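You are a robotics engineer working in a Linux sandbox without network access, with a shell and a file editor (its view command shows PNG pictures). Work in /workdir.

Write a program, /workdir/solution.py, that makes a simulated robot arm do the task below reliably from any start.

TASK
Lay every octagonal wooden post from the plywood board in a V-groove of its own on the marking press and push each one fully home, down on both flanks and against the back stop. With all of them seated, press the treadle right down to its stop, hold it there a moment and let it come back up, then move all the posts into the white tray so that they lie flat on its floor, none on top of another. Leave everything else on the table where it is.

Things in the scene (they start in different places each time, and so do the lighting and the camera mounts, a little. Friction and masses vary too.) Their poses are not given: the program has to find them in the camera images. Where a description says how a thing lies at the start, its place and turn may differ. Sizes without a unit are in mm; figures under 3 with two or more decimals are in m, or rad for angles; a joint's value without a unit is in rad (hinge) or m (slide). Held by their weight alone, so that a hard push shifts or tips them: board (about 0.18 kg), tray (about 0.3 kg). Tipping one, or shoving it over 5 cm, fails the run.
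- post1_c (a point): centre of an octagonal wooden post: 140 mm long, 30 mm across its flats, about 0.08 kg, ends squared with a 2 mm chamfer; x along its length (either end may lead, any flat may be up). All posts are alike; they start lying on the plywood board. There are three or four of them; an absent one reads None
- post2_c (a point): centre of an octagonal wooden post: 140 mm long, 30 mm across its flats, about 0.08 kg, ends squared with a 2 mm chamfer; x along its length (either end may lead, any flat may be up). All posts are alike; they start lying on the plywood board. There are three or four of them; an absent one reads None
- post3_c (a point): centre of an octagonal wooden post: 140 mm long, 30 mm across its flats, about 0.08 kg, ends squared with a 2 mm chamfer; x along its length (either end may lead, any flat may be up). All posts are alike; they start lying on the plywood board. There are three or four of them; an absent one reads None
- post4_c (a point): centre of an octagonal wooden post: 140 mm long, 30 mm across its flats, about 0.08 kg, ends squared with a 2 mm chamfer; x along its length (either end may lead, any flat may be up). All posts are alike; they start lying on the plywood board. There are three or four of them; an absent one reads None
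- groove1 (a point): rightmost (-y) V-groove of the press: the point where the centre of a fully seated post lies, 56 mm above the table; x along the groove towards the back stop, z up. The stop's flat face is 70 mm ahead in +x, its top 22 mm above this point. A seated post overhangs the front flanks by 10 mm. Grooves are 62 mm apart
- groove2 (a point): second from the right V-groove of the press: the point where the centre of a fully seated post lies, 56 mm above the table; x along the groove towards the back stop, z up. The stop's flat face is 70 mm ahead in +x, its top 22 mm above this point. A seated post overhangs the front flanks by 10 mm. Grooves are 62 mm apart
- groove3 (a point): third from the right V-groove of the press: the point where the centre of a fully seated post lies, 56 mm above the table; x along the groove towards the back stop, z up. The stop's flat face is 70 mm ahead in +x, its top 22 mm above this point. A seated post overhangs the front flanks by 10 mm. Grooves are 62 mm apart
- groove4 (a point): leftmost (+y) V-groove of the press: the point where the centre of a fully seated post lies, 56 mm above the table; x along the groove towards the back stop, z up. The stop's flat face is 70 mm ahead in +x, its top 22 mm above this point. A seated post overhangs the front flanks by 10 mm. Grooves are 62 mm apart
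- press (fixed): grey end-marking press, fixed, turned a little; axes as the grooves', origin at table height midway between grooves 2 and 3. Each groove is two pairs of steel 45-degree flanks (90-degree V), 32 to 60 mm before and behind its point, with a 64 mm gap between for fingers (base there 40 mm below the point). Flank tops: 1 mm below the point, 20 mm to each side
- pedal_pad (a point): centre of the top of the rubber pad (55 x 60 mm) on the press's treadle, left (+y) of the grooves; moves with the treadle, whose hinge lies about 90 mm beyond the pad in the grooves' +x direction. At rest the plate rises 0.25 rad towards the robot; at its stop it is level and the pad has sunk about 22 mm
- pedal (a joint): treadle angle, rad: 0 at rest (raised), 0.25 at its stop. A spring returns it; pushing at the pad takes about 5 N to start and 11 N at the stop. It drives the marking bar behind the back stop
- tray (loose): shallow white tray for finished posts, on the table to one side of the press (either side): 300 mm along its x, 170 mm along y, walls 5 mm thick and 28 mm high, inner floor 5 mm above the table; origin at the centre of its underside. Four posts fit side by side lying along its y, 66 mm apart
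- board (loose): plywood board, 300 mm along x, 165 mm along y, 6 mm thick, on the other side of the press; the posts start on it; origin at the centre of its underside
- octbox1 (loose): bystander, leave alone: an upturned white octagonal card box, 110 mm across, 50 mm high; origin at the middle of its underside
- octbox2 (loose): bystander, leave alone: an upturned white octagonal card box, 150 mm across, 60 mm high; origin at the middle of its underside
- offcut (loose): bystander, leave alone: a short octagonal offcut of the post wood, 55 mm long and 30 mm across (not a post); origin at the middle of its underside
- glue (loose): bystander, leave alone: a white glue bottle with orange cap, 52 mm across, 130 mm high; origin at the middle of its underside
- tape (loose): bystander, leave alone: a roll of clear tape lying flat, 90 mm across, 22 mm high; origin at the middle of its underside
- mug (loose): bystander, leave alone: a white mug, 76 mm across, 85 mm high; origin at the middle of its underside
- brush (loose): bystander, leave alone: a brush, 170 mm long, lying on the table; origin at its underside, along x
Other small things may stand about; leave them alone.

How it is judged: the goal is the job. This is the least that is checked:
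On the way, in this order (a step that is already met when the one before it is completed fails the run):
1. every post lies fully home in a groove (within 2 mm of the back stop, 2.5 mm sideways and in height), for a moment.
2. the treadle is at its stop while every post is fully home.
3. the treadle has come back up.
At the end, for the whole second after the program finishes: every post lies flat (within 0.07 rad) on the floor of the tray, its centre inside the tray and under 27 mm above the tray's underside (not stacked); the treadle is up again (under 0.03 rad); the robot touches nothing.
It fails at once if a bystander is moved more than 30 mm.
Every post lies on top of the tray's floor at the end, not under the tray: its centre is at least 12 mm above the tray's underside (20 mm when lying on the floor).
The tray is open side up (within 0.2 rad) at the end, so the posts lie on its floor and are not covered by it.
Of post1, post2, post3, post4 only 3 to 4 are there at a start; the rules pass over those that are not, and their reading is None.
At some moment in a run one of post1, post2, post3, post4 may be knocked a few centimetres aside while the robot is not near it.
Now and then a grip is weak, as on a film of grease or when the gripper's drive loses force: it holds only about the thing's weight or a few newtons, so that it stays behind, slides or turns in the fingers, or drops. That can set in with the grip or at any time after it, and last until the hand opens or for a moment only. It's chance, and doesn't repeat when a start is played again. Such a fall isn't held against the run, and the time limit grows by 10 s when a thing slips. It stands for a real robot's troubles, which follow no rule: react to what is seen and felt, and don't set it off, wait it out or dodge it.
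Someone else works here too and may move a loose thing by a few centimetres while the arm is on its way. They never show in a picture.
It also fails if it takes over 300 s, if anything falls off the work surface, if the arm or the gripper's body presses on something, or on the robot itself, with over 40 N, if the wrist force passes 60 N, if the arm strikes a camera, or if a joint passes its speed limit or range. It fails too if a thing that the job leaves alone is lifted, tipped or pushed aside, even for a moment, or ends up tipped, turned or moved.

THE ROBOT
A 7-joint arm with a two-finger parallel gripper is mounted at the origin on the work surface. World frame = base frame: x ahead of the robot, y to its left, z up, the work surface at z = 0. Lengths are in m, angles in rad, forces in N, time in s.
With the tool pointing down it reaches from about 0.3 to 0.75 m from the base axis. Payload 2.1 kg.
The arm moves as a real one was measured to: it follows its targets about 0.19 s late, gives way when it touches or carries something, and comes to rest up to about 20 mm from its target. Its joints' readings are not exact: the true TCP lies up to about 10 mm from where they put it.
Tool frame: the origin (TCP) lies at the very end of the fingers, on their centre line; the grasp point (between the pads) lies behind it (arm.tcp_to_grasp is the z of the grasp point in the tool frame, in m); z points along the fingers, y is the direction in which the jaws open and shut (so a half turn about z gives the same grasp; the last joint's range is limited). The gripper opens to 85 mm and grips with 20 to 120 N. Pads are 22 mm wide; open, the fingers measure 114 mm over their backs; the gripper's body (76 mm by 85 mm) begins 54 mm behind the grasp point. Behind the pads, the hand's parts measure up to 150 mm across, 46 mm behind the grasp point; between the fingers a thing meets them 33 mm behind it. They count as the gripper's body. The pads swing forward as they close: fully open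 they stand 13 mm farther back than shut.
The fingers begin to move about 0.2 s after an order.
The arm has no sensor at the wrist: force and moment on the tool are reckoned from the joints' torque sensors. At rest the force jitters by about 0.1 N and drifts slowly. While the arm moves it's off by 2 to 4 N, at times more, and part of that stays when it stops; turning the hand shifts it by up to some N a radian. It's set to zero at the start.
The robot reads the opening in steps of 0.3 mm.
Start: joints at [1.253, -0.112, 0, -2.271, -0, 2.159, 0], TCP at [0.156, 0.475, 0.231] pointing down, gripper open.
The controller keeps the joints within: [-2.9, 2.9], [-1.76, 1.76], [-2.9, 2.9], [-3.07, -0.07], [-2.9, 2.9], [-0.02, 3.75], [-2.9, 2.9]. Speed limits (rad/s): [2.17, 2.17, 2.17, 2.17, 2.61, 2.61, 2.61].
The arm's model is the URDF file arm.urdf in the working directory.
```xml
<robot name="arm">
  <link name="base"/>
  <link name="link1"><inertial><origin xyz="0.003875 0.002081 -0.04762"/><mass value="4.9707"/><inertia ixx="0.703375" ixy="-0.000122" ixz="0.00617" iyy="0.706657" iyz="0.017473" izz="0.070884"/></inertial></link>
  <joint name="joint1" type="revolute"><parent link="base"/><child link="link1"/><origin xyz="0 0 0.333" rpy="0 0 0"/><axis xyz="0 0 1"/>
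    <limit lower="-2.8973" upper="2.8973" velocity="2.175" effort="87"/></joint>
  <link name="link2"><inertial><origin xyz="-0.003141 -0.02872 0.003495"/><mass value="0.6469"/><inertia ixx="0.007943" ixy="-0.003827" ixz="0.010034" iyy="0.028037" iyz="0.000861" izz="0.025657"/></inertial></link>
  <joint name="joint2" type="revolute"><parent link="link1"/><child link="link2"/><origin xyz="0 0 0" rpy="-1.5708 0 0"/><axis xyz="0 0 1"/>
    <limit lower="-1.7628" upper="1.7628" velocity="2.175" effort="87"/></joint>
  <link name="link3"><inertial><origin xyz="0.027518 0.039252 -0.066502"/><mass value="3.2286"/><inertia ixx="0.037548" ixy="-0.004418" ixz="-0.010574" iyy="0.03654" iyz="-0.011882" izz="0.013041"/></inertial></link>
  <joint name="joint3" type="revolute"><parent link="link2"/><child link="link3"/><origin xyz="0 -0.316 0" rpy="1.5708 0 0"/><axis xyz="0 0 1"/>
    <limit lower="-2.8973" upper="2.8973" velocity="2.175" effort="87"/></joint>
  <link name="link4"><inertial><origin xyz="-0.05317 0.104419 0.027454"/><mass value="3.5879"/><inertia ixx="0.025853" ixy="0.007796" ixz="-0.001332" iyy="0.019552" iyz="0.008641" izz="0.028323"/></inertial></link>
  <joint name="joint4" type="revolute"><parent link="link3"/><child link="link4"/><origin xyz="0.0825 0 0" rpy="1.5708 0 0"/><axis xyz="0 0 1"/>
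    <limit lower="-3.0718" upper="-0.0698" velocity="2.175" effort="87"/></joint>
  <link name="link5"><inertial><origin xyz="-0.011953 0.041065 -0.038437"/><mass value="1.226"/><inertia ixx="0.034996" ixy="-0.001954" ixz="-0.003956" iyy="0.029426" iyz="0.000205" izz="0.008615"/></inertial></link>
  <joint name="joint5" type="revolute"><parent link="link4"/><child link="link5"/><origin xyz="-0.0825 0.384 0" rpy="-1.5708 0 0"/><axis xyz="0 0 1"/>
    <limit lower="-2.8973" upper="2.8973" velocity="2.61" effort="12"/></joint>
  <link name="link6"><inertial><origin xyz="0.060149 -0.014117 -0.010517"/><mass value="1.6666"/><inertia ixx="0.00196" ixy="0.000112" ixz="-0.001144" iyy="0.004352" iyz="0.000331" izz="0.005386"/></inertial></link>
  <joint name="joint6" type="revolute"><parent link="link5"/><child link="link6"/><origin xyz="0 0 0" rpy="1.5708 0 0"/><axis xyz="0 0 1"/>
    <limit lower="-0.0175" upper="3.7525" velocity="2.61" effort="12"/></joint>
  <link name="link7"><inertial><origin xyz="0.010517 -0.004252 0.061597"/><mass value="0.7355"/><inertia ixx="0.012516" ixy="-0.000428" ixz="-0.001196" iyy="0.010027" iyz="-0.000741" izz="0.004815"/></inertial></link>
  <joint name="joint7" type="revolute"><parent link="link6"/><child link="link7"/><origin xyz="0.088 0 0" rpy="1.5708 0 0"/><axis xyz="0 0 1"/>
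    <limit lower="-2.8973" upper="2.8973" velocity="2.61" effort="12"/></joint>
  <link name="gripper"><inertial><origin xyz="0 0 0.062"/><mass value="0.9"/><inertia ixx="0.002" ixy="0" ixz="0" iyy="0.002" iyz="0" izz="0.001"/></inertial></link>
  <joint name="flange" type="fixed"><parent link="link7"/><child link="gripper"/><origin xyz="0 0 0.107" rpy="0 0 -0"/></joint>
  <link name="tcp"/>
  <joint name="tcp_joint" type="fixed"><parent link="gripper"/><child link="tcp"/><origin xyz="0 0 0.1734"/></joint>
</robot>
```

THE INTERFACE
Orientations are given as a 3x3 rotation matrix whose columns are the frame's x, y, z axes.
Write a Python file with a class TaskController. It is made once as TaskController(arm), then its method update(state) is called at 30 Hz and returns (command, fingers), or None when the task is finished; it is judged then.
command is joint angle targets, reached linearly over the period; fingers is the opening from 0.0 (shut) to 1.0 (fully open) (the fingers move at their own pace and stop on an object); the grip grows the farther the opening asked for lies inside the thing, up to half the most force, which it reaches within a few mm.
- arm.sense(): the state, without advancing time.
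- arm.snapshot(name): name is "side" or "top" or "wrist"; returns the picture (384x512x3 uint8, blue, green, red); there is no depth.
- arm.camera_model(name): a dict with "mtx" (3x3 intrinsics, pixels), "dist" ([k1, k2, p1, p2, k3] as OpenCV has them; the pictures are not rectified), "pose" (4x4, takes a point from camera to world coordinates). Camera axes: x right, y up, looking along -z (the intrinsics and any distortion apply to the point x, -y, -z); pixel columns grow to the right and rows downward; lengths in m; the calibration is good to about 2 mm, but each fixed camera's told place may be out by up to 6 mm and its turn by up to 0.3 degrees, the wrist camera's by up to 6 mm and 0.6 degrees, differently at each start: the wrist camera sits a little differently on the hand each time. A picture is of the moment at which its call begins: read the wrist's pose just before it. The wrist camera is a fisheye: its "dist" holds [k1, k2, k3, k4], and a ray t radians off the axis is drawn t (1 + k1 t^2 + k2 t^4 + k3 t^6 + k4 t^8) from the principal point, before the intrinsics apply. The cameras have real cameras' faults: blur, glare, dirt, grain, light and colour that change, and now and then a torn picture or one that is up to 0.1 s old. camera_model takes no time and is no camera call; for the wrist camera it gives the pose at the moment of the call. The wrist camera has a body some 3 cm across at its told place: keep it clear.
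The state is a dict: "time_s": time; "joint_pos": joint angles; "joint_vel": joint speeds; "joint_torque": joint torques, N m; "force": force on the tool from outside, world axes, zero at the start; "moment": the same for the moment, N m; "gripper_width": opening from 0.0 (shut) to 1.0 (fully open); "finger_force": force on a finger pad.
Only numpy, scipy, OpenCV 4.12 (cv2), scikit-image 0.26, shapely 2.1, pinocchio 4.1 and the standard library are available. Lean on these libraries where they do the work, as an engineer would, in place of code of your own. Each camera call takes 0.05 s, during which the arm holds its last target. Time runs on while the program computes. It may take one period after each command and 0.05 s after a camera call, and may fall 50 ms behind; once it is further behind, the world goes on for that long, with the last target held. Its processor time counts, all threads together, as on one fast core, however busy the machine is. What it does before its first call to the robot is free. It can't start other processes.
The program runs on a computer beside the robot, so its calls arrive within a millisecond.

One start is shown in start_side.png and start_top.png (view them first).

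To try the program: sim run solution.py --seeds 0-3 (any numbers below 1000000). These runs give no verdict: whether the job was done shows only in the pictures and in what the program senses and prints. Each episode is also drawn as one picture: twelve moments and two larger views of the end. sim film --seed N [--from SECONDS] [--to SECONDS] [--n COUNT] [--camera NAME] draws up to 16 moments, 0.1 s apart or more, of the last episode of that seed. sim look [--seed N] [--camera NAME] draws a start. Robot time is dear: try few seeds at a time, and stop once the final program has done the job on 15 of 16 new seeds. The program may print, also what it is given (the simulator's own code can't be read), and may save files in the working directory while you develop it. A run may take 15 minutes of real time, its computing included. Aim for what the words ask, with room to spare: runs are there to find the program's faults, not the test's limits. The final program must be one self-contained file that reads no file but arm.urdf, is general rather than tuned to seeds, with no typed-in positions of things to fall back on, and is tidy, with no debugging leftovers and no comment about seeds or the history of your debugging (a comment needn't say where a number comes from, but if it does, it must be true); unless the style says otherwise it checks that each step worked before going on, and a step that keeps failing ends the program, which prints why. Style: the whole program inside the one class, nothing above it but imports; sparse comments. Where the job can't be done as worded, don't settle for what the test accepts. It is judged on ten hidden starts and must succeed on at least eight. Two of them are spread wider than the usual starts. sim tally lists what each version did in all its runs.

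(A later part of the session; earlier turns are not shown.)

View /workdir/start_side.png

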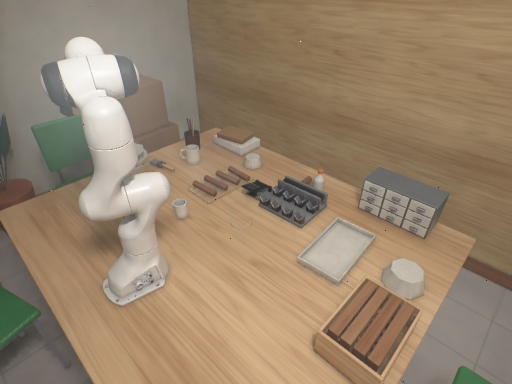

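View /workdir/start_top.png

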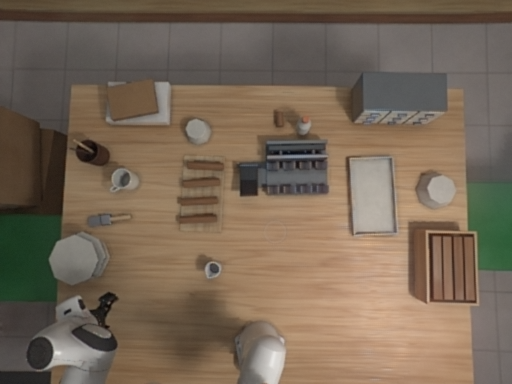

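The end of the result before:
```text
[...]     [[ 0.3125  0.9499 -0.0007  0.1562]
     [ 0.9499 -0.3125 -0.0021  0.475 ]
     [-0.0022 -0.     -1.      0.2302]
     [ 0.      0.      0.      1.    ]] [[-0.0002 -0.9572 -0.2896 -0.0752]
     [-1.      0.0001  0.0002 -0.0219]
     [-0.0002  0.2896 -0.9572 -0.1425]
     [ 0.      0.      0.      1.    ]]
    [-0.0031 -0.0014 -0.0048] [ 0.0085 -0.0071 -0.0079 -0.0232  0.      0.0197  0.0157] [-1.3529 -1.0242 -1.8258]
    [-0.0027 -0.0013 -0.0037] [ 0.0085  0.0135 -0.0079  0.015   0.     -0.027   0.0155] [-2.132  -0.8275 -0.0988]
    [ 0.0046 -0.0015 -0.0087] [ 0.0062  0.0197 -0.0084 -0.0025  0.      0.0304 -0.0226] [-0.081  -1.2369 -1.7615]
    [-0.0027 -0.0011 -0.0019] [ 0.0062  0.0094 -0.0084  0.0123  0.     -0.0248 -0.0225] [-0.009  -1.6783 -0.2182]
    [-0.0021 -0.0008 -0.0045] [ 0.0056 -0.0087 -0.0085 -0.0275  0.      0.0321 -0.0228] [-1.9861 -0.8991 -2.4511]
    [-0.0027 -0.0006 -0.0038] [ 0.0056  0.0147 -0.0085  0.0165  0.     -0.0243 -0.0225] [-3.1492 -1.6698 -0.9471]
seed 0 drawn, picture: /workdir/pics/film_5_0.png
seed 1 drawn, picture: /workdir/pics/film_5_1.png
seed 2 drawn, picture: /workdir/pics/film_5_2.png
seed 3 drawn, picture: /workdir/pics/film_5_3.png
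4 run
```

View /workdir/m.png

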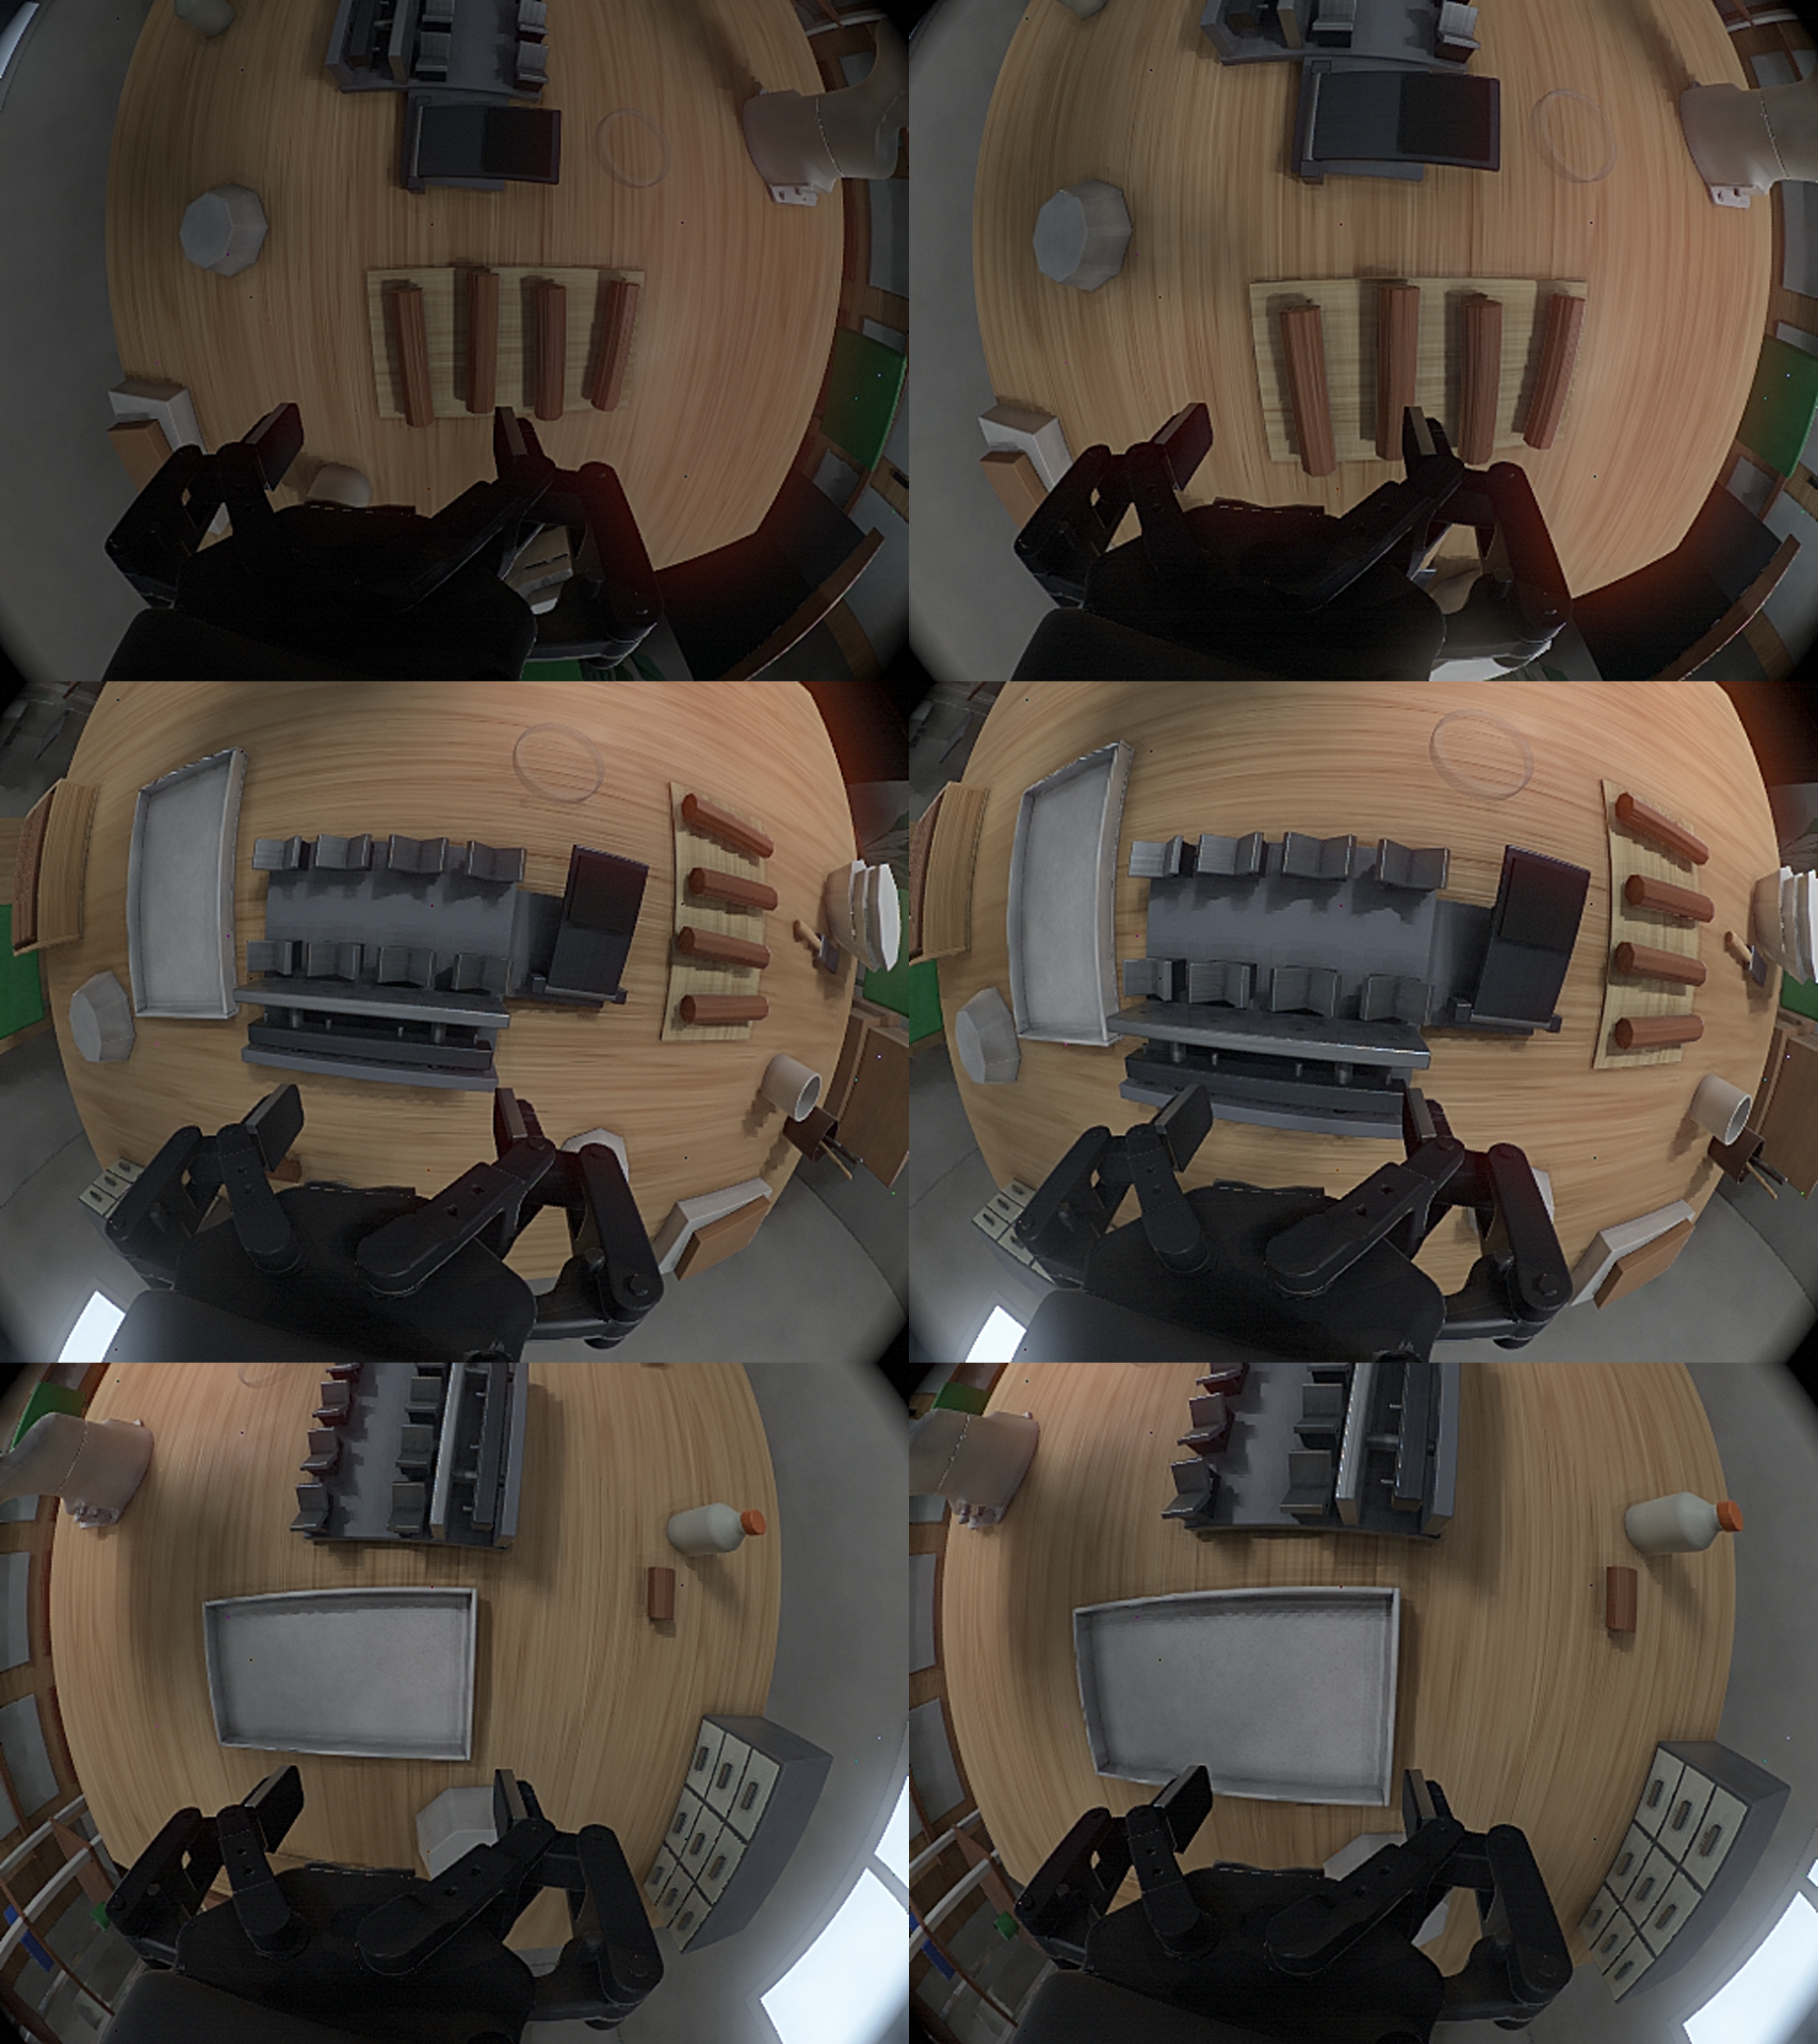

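```bash
cd /workdir; cat > u.py <<'E'
import numpy as np, cv2, pickle
np.set_printoptions(precision=4,suppress=True,linewidth=200)
def load(n): return pickle.load(open(f'd/{n}.pk','rb'))
def proj(cam,P):
    T=cam['pose']; c=(np.asarray(P,float).reshape(-1,3)-T[:3,3])@T[:3,:3]*[1,-1,-1]; K=cam['mtx']; k=cam['dist']
    if len(k)==4:
        r=np.hypot(c[:,0],c[:,1])+1e-12; t=np.arctan2(r,c[:,2]); t2=t*t
        xy=c[:,:2]*(t*(1+t2*(k[0]+t2*(k[1]+t2*(k[2]+t2*k[3]))))/r)[:,None]
        return xy*[K[0,0],K[1,1]]+K[:2,2]
    return cv2.projectPoints(c,np.zeros(3),np.zeros(3),K,k)[0][:,0]
def ortho(s,z,x0,x1,y0,y1,res):
    X,Y=np.meshgrid(np.arange(x1,x0,-res),np.arange(y1,y0,-res),indexing='ij')
    uv=proj(s['cam'],np.stack([X,Y,X*0+z],-1)).reshape(*X.shape,2).astype('f4')
    return cv2.remap(s['im'],uv,None,cv2.INTER_CUBIC)
E
python3 -c "
from u import *
rows=[]
for k in range(4):
    log,sh=load(f'a{k}')
    w=[x for x in sh if x['name']=='wrist']
    a=cv2.resize(w[2]['im'][200:330,110:340],None,fx=4,fy=4,interpolation=cv2.INTER_CUBIC)
    b=cv2.resize(w[3]['im'][70:265,95:400],(920,520),interpolation=cv2.INTER_CUBIC)
    rows.append(np.hstack([a,b]))
    print(w[0]['cam']['mtx'].ravel(),w[0]['cam']['dist'], (np.linalg.inv(w[3]['T'])@w[3]['cam']['pose'])[:3].ravel())
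m=np.vstack(rows); cv2.imwrite('m.png',(255*(m/255.)**.7).astype('u1'))
log,sh=load('a0')
for st,q,g in log[88:150:2]: print(round(st['time_s'],2),st['joint_pos']-q, st['joint_vel'][[1,3,5]], st['force'])
"; python3 -c "import matplotlib"
```

View /workdir/m.png

```text
[198.384    0.     254.6552   0.     198.4864 191.4264   0.       0.       1.    ] [-0.0232  0.0014 -0.0012 -0.0002] [-0.0002 -0.9572 -0.2896 -0.0752 -1.      0.0001  0.0002 -0.0219 -0.0002  0.2896 -0.9572 -0.1425]
[198.384    0.     254.6552   0.     198.4864 191.4264   0.       0.       1.    ] [-0.0232  0.0014 -0.0012 -0.0002] [-0.0002 -0.9572 -0.2896 -0.0752 -1.      0.0002  0.0002 -0.0219 -0.0002  0.2896 -0.9572 -0.1425]
[198.384    0.     254.6552   0.     198.4864 191.4264   0.       0.       1.    ] [-0.0232  0.0014 -0.0012 -0.0002] [-0.0002 -0.9572 -0.2896 -0.0752 -1.      0.0001  0.0002 -0.0219 -0.0002  0.2896 -0.9572 -0.1425]
[198.384    0.     254.6552   0.     198.4864 191.4264   0.       0.       1.    ] [-0.0232  0.0014 -0.0012 -0.0002] [-0.0002 -0.9572 -0.2896 -0.0752 -1.      0.0001  0.0002 -0.0219 -0.0002  0.2896 -0.9572 -0.1425]
3.13 [ 0.0085 -0.0071 -0.0079 -0.0232  0.      0.0197  0.0157] [0.0009 0.0009 0.0005] [-0.4934  2.441  -0.7479]
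3.2 [ 0.0085 -0.0071 -0.0079 -0.0232  0.      0.0196  0.0157] [-0.0018  0.     -0.0012] [-0.4158  2.4999 -0.7565]
3.32 [ 0.0085 -0.0078 -0.0079 -0.0223  0.      0.0181  0.0157] [-0.0009  0.0006  0.0004] [-0.4886  2.4723 -0.769 ]
3.38 [ 0.0085 -0.0102 -0.0079 -0.0195  0.      0.013   0.0157] [-0.0023  0.0005  0.0004] [-0.5092  2.445  -0.8423]
3.45 [ 0.0085 -0.0147 -0.0079 -0.0143  0.      0.0032  0.0157] [ 0.0007 -0.0025  0.0015] [-0.5789  2.565  -0.7663]
3.52 [ 0.0085 -0.0214 -0.0079 -0.0069  0.     -0.0112  0.0157] [ 0.0078 -0.0016 -0.0011] [-0.1049  2.9545 -0.7386]
3.58 [ 0.0085 -0.0293 -0.0079  0.0024  0.     -0.0298  0.0157] [0.0339 0.0015 0.0011] [ 0.5364  3.0113 -0.3365]
3.65 [ 0.0085 -0.0372 -0.0079  0.0126  0.     -0.0514  0.0157] [ 0.0715 -0.0017  0.0005] [0.4325 1.5759 0.5029]
3.72 [ 0.0085 -0.0438 -0.0079  0.0227  0.     -0.0744  0.0157] [ 0.1216 -0.0012  0.0118] [0.855  1.8528 0.4547]
3.78 [ 0.0085 -0.0478 -0.0079  0.031   0.     -0.092   0.0157] [ 0.1626 -0.0403  0.1581] [0.8804 2.3062 1.041 ]
3.85 [ 0.0085 -0.0489 -0.0079  0.0348  0.     -0.0987  0.0156] [ 0.1992 -0.0864  0.2725] [1.4909 1.3145 1.7346]
3.92 [ 0.0085 -0.0464 -0.0079  0.0343  0.     -0.0965  0.0156] [ 0.2278 -0.1176  0.3271] [1.4925 1.5849 1.0917]
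3.98 [ 0.0085 -0.04   -0.0079  0.0309  0.     -0.088   0.0156] [ 0.2431 -0.1221  0.3402] [0.2791 1.381  0.8973]
4.05 [ 0.0085 -0.0304 -0.0079  0.0262  0.     -0.0753  0.0156] [ 0.2378 -0.1068  0.3147] [1.2234 1.6045 0.3182]
4.12 [ 0.0085 -0.0186 -0.0079  0.0214  0.     -0.0608  0.0156] [ 0.216  -0.0788  0.2626] [1.9402 0.7438 0.3571]
4.18 [ 0.0085 -0.0064 -0.0079  0.0177  0.     -0.0469  0.0156] [ 0.1754 -0.0477  0.1946] [ 1.5327  0.9734 -0.1245]
4.25 [ 0.0085  0.0037 -0.0079  0.0155  0.     -0.0364  0.0155] [ 0.1285 -0.0194  0.1206] [ 0.561   1.464  -0.1394]
4.32 [ 0.0085  0.0103 -0.0079  0.015   0.     -0.0307  0.0155] [ 0.0733 -0.002   0.058 ] [0.9492 2.0023 0.0462]
4.38 [ 0.0085  0.0132 -0.0079  0.015   0.     -0.0283  0.0155] [0.0192 0.0023 0.0173] [-0.2739  2.3605 -0.8844]
4.45 [ 0.0085  0.0135 -0.0079  0.015   0.     -0.0279  0.0155] [ 0.0011 -0.0007  0.0149] [-0.0844  1.549  -0.0431]
4.52 [ 0.0085  0.0135 -0.0079  0.015   0.     -0.0274  0.0155] [-0.0003  0.0008  0.0071] [-0.0286  1.3343 -0.3114]
4.58 [ 0.0085  0.0135 -0.0079  0.015   0.     -0.0272  0.0155] [0.0006 0.003  0.0009] [-0.1484  1.4815 -0.3784]
4.65 [ 0.0085  0.0135 -0.0079  0.015   0.     -0.027   0.0155] [0.0013 0.0004 0.0034] [-0.3053  1.2791 -0.3274]
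4.72 [ 0.0085  0.0135 -0.0079  0.015   0.     -0.027   0.0155] [-0.     -0.0002  0.0016] [-0.3751  1.5676 -0.5294]
4.78 [ 0.0085  0.0135 -0.0079  0.015   0.     -0.027   0.0155] [-0.001  -0.0003 -0.0008] [-0.2873  1.6105 -0.4641]
4.85 [ 0.0085  0.0135 -0.0079  0.015   0.     -0.027   0.0155] [ 0.0002  0.0018 -0.0023] [-0.1468  1.5003 -0.2736]
4.92 [ 0.0085  0.0135 -0.0079  0.015   0.     -0.027   0.0155] [ 0.0002 -0.0007 -0.0014] [-0.1585  1.483  -0.3058]
4.98 [ 0.0085  0.0135 -0.0079  0.0149  0.     -0.027   0.0155] [-0.0012  0.0011  0.0005] [-0.2722  1.2704 -0.2117]
5.05 [ 0.0085  0.0135 -0.0079  0.015   0.     -0.027   0.0155] [ 0.0007 -0.0005  0.0019] [-0.2274  1.4583 -0.1666]
5.12 [ 0.0085  0.0135 -0.0079  0.015   0.     -0.027   0.0155] [0.0003 0.0014 0.0015] [-0.1241  1.4937 -0.0942]
5.18 [ 0.0085  0.0135 -0.0079  0.015   0.     -0.027   0.0155] [-0.0014  0.0009  0.001 ] [-0.2285  1.5466 -0.0069]
Traceback (most recent call last):
  File "<string>", line 1, in <module>
    import matplotlib
ModuleNotFoundError: No module named 'matplotlib'
```

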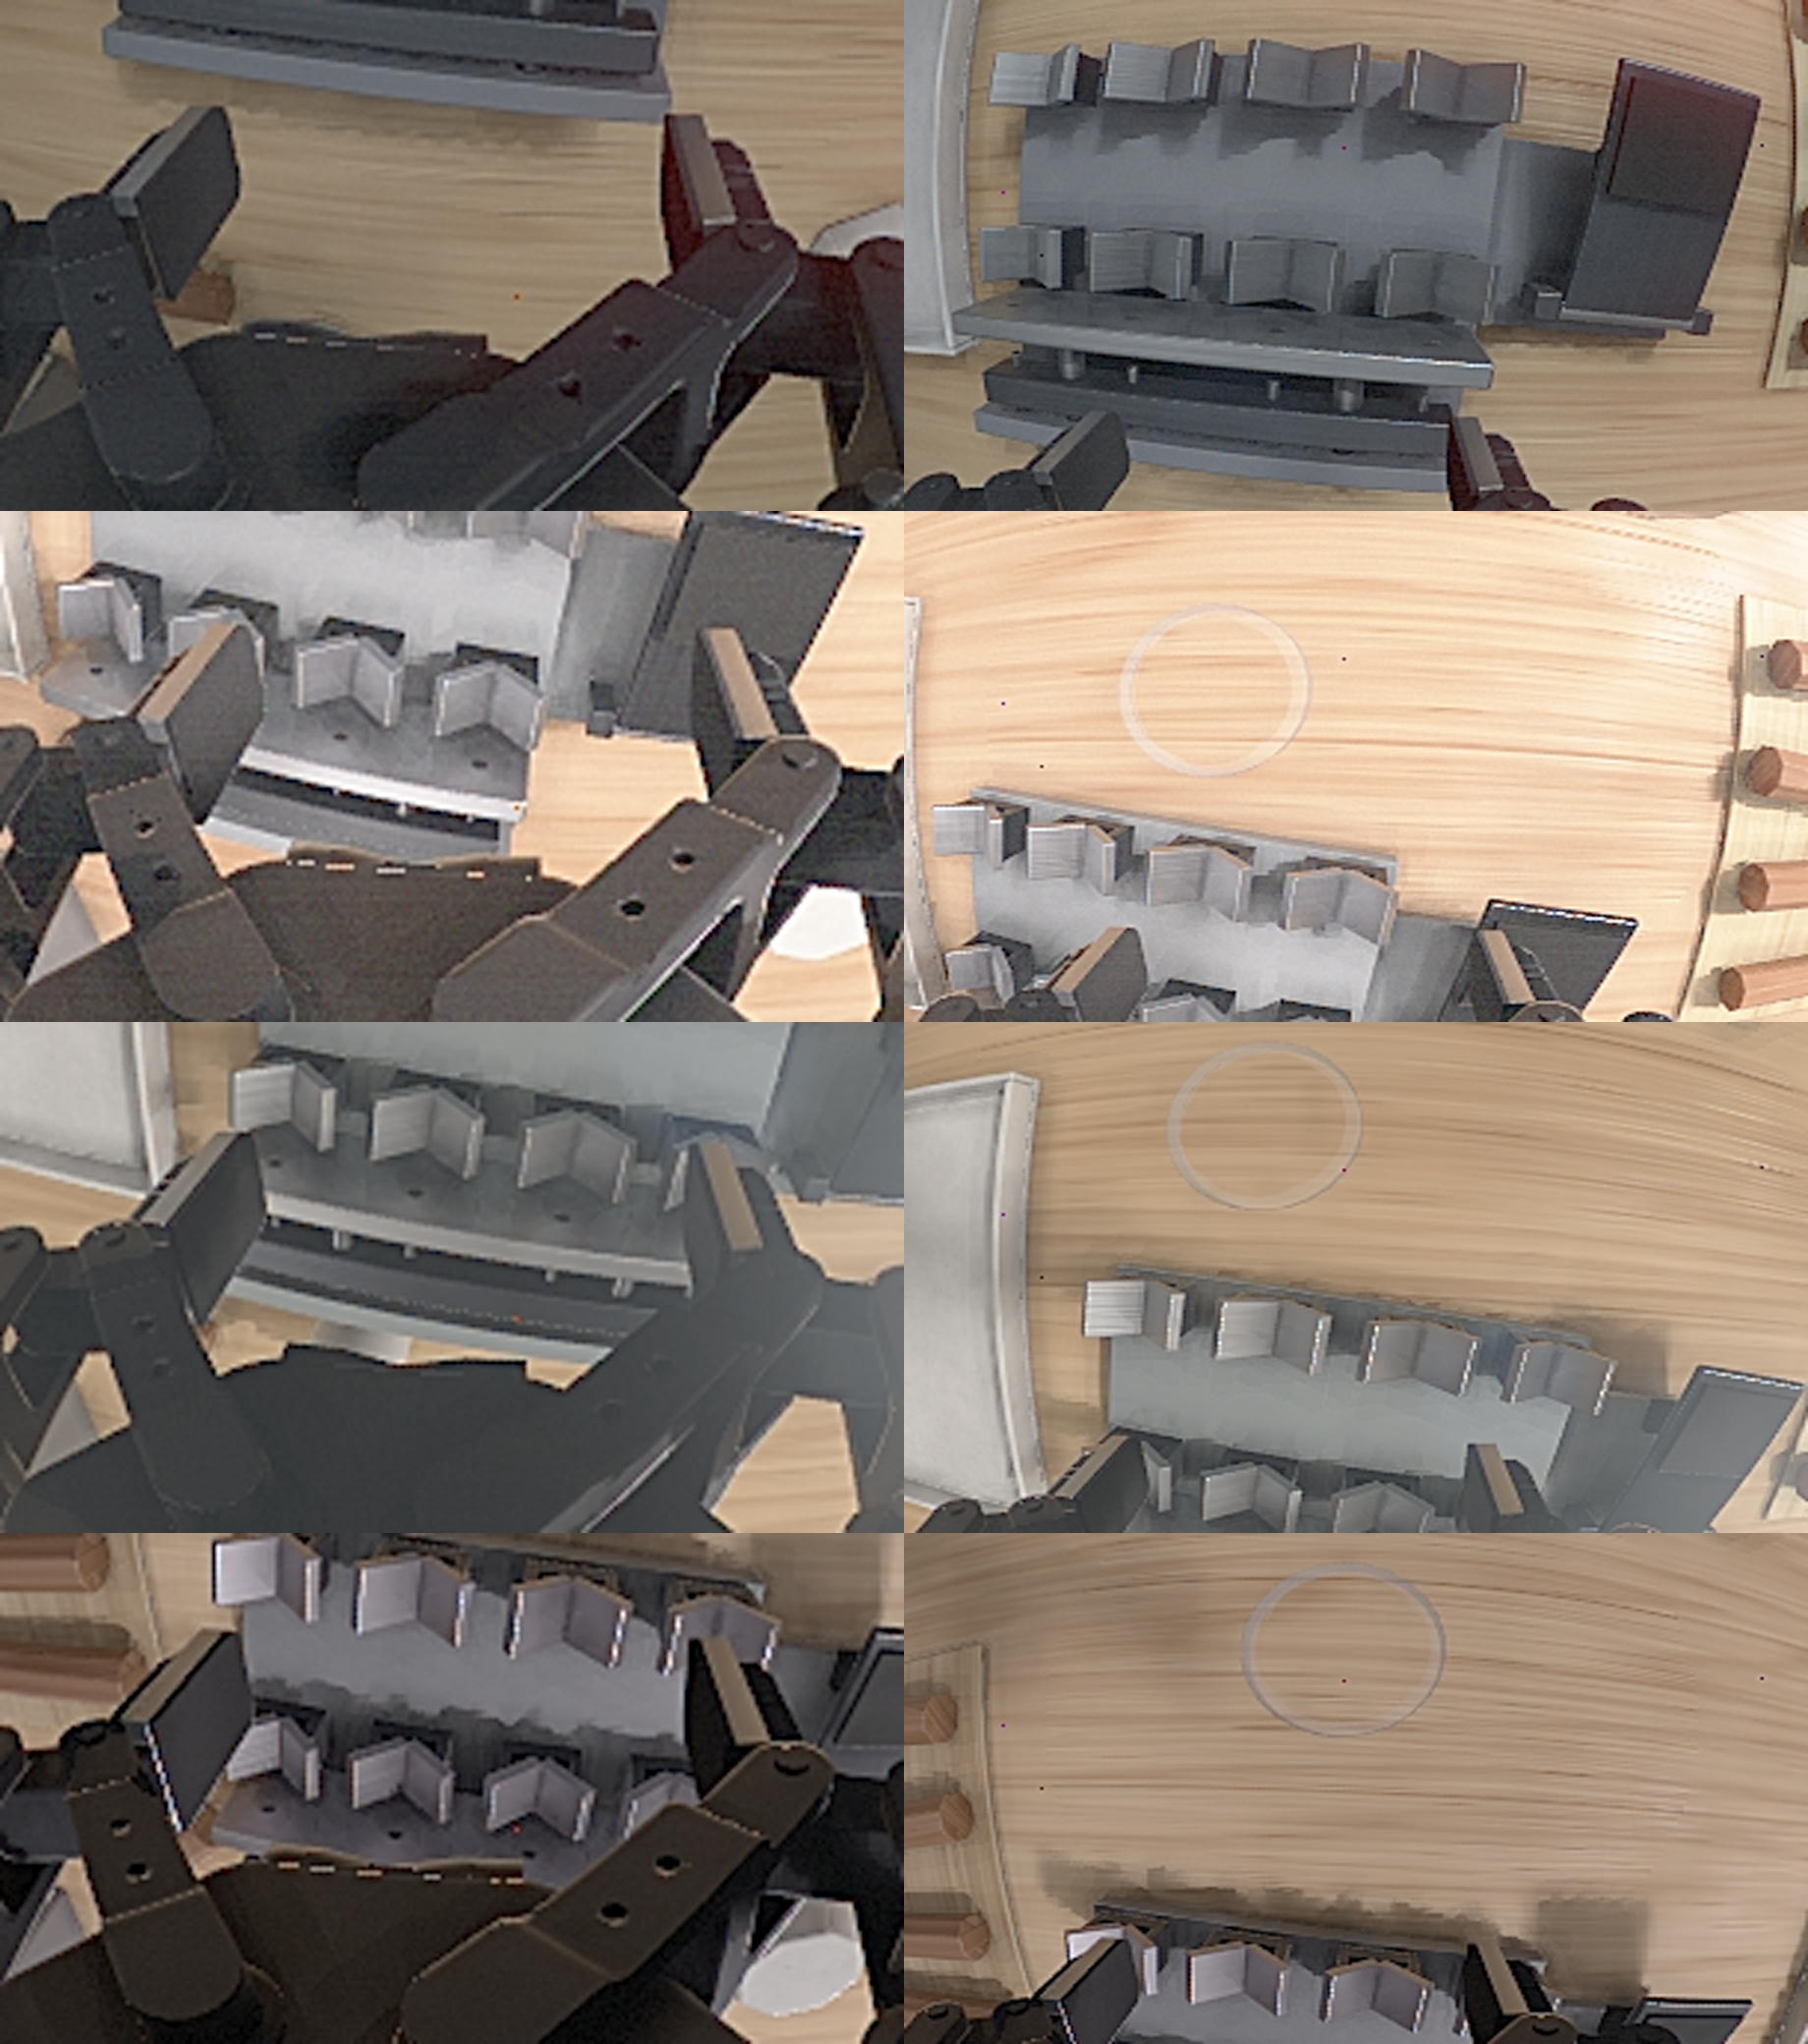

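```bash
cd /workdir; python3 -c "
from u import *
rows=[]
for k in range(4):
    log,sh=load(f'a{k}')
    s=dict(sh[0]); s['im']=np.median([x['im'] for x in sh[:3]],0).astype('u1')
    o=ortho(s,.03,.25,.85,-.6,.6,.00133)
    f=cv2.GaussianBlur(o.astype('f4'),(0,0),1)+8
    L=np.log(f)
    a=L[...,2]-L[...,1]; b=L[...,1]-L[...,0]
    c=np.dstack([128+a*0,128+(b-np.median(b))*400,128+(a-np.median(a))*600]).clip(0,255).astype('u1')
    rows.append(np.hstack([o,c]))
cv2.imwrite('m.png',np.vstack(rows))
log,sh=load('a0'); w=[x for x in sh if x['name']=='wrist']
o=ortho(w[3],.055,.35,.65,-.25,.2,.00033)
for x in np.arange(.35,.65,.05): cv2.putText(o,'%.2f'%x,(0,int((.65-x)/.00033)),0,.5,(0,255,0)); cv2.line(o,(0,int((.65-x)/.00033)),(30,int((.65-x)/.00033)),(0,255,0))
cv2.imwrite('m2.png',(255*(o/255.)**.7).astype('u1'))
"
```

View /workdir/m.png

View /workdir/m2.png

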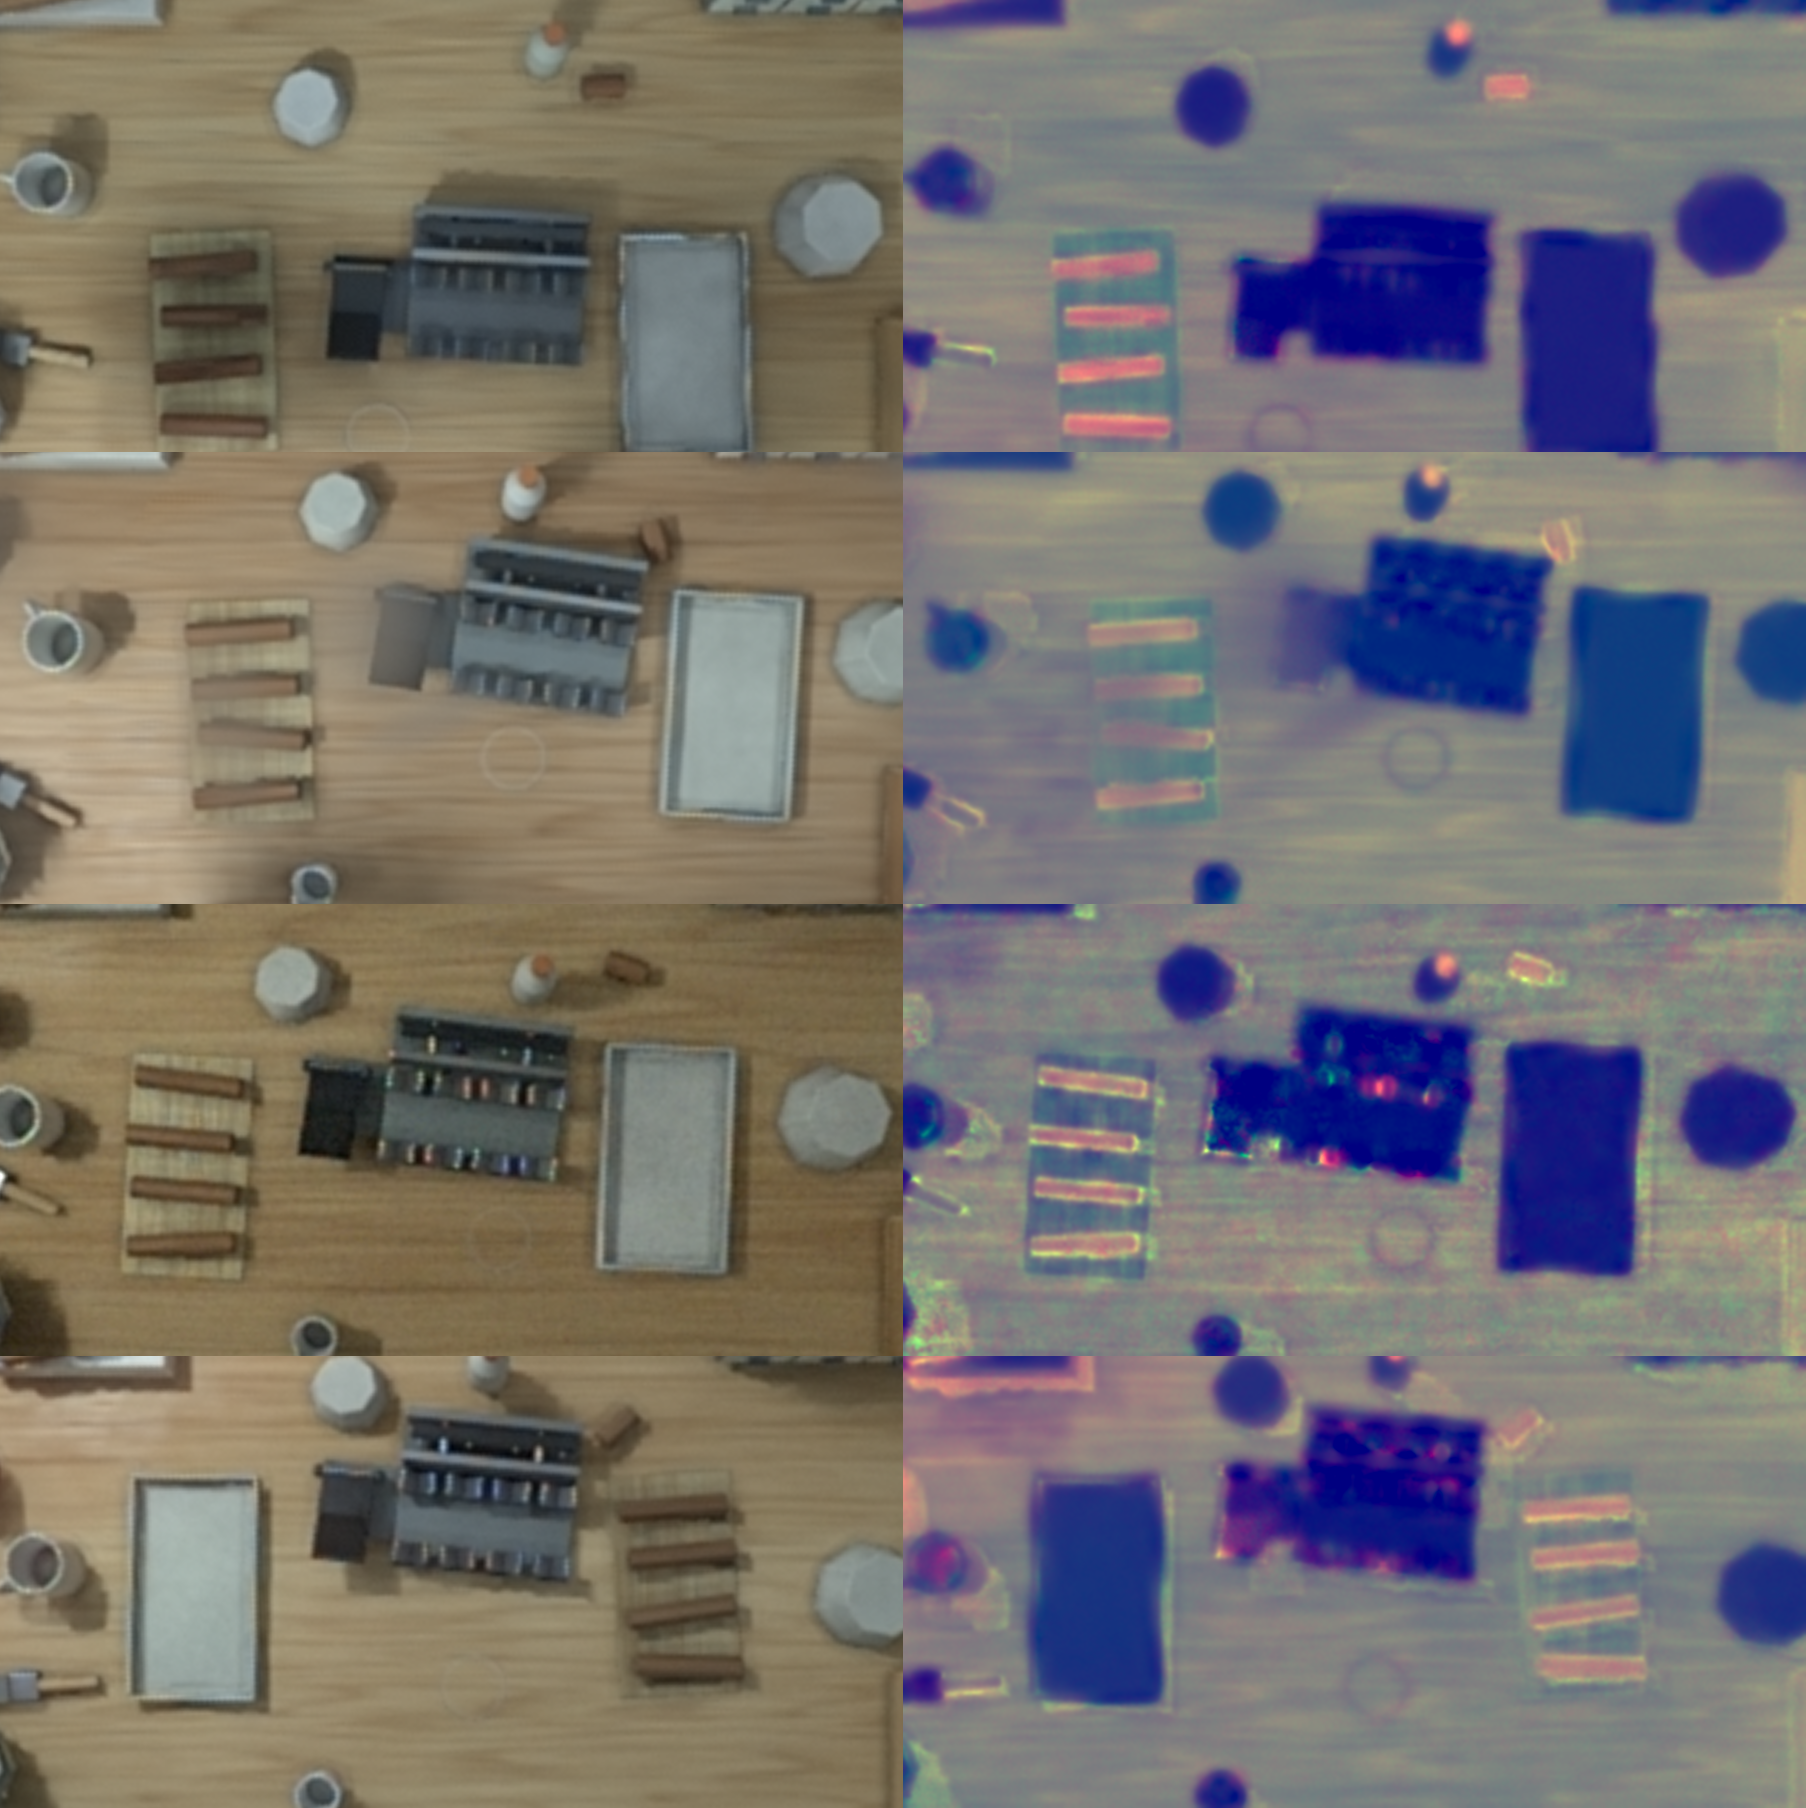

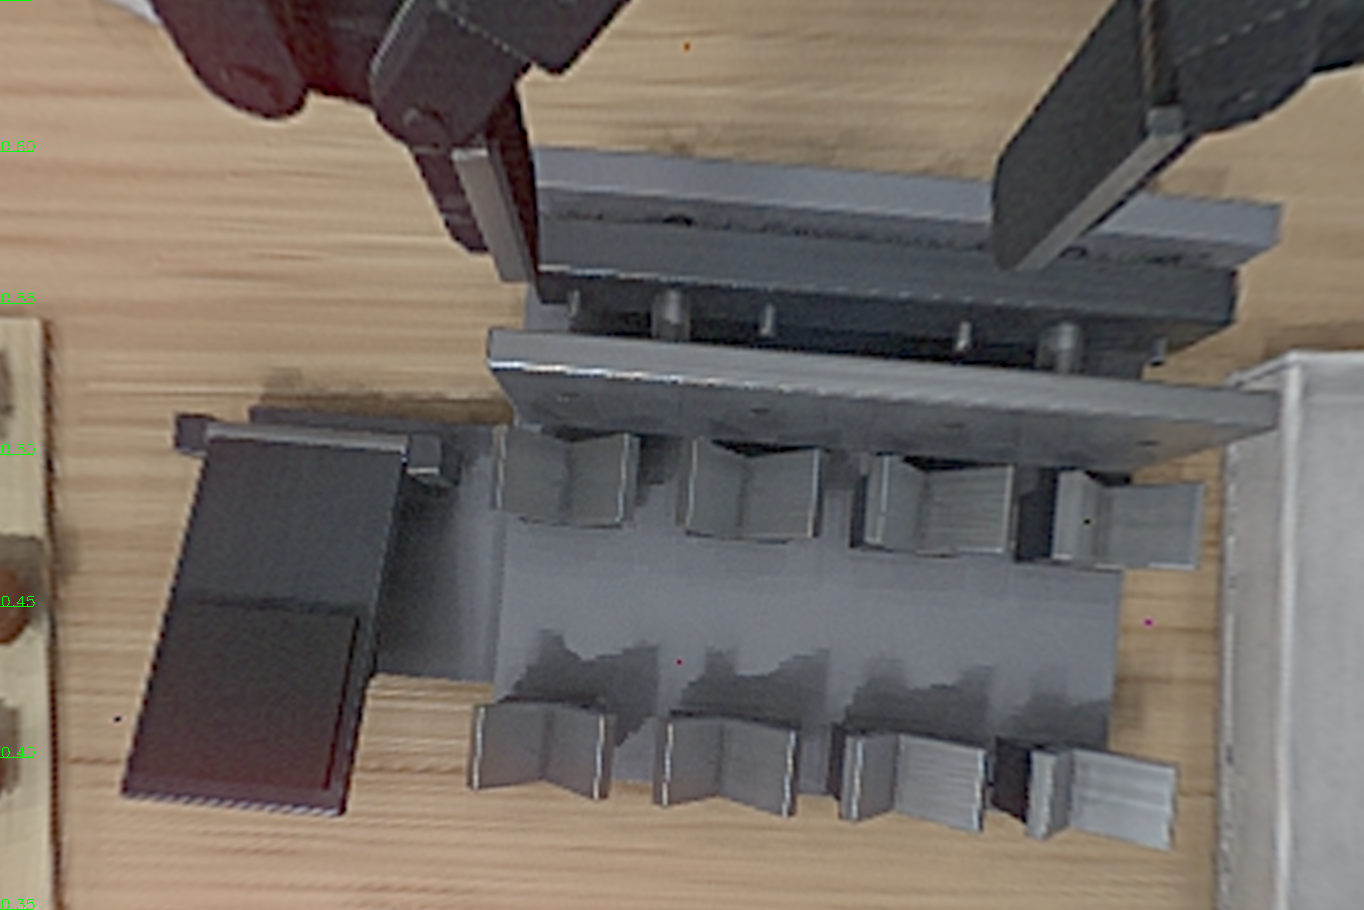

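```bash
cd /workdir; cat > ident.py <<'E'
from u import *
import pinocchio as pin, sys
from scipy.optimize import least_squares
from scipy.signal import savgol_filter
m=pin.buildModelFromUrdf('arm.urdf'); d=m.createData(); f=m.getFrameId('gripper')
log,sh=load('a0')
Kq=np.diag([40,30,50,25,35,25,10.])
for i in (89,149,239,299,389,449):
    st,qc,g=log[i]; q=st['joint_pos']
    J=pin.computeFrameJacobian(m,d,q,f,pin.LOCAL_WORLD_ALIGNED)
    for kx in (400,750):
        K=Kq+J.T@np.diag([kx]*3+[15]*3)@J
        print(kx,K@(qc-q))
    print('   tau',st['joint_torque']-pin.computeGeneralizedGravity(m,d,q))
E
python3 ident.py
```

```text
400 [-0.2092 -0.7264  0.5247  1.8024 -0.1229 -0.2029 -0.3822]
750 [-0.2922 -1.5953  0.4424  2.9183 -0.1288  0.0976 -0.3822]
   tau [-1.6056 -1.3683 -0.8752  1.9121 -0.1973 -0.2183 -0.3379]
400 [-0.2197 -1.6403  0.515   0.4685 -0.1298  1.1242 -0.3762]
750 [-0.3081 -2.3853  0.4269  0.8704 -0.1332  1.1828 -0.3762]
   tau [-1.0792 -1.6205 -0.3587  0.0965 -0.1339  0.9897 -0.4627]
400 [-0.3038 -2.332   0.3641  1.114   0.2084 -0.7056  0.5303]
750 [-0.0875 -3.9639  0.5803  2.1413  0.2194 -0.5514  0.5303]
   tau [-0.771  -1.7796 -0.1011  1.6002  0.2042 -0.4763  0.5048]
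400 [-0.3033 -1.009   0.366   0.1932  0.2292  0.9669  0.5293]
750 [-0.087  -1.3581  0.5819  0.344   0.2348  0.9822  0.5293]
   tau [-0.3477 -0.3851  0.2985  0.4436  0.2104  1.1349  0.4455]
400 [-0.1475 -0.5383  0.498   1.6804  0.2083 -0.6836  0.529 ]
750 [ 0.1827 -1.4129  0.8162  2.7229  0.2315 -0.4037  0.529 ]
   tau [-1.0918  0.482  -0.3402  3.0515 -0.1432  0.1002 -0.0639]
400 [-0.1467 -1.6775  0.5103  0.3407  0.2373  0.9877  0.5232]
750 [ 0.1824 -2.4646  0.8263  0.7057  0.2511  1.0268  0.5232]
   tau [-1.3286 -1.5559 -0.6004  1.8648 -0.1556  1.7236  0.0691]
```

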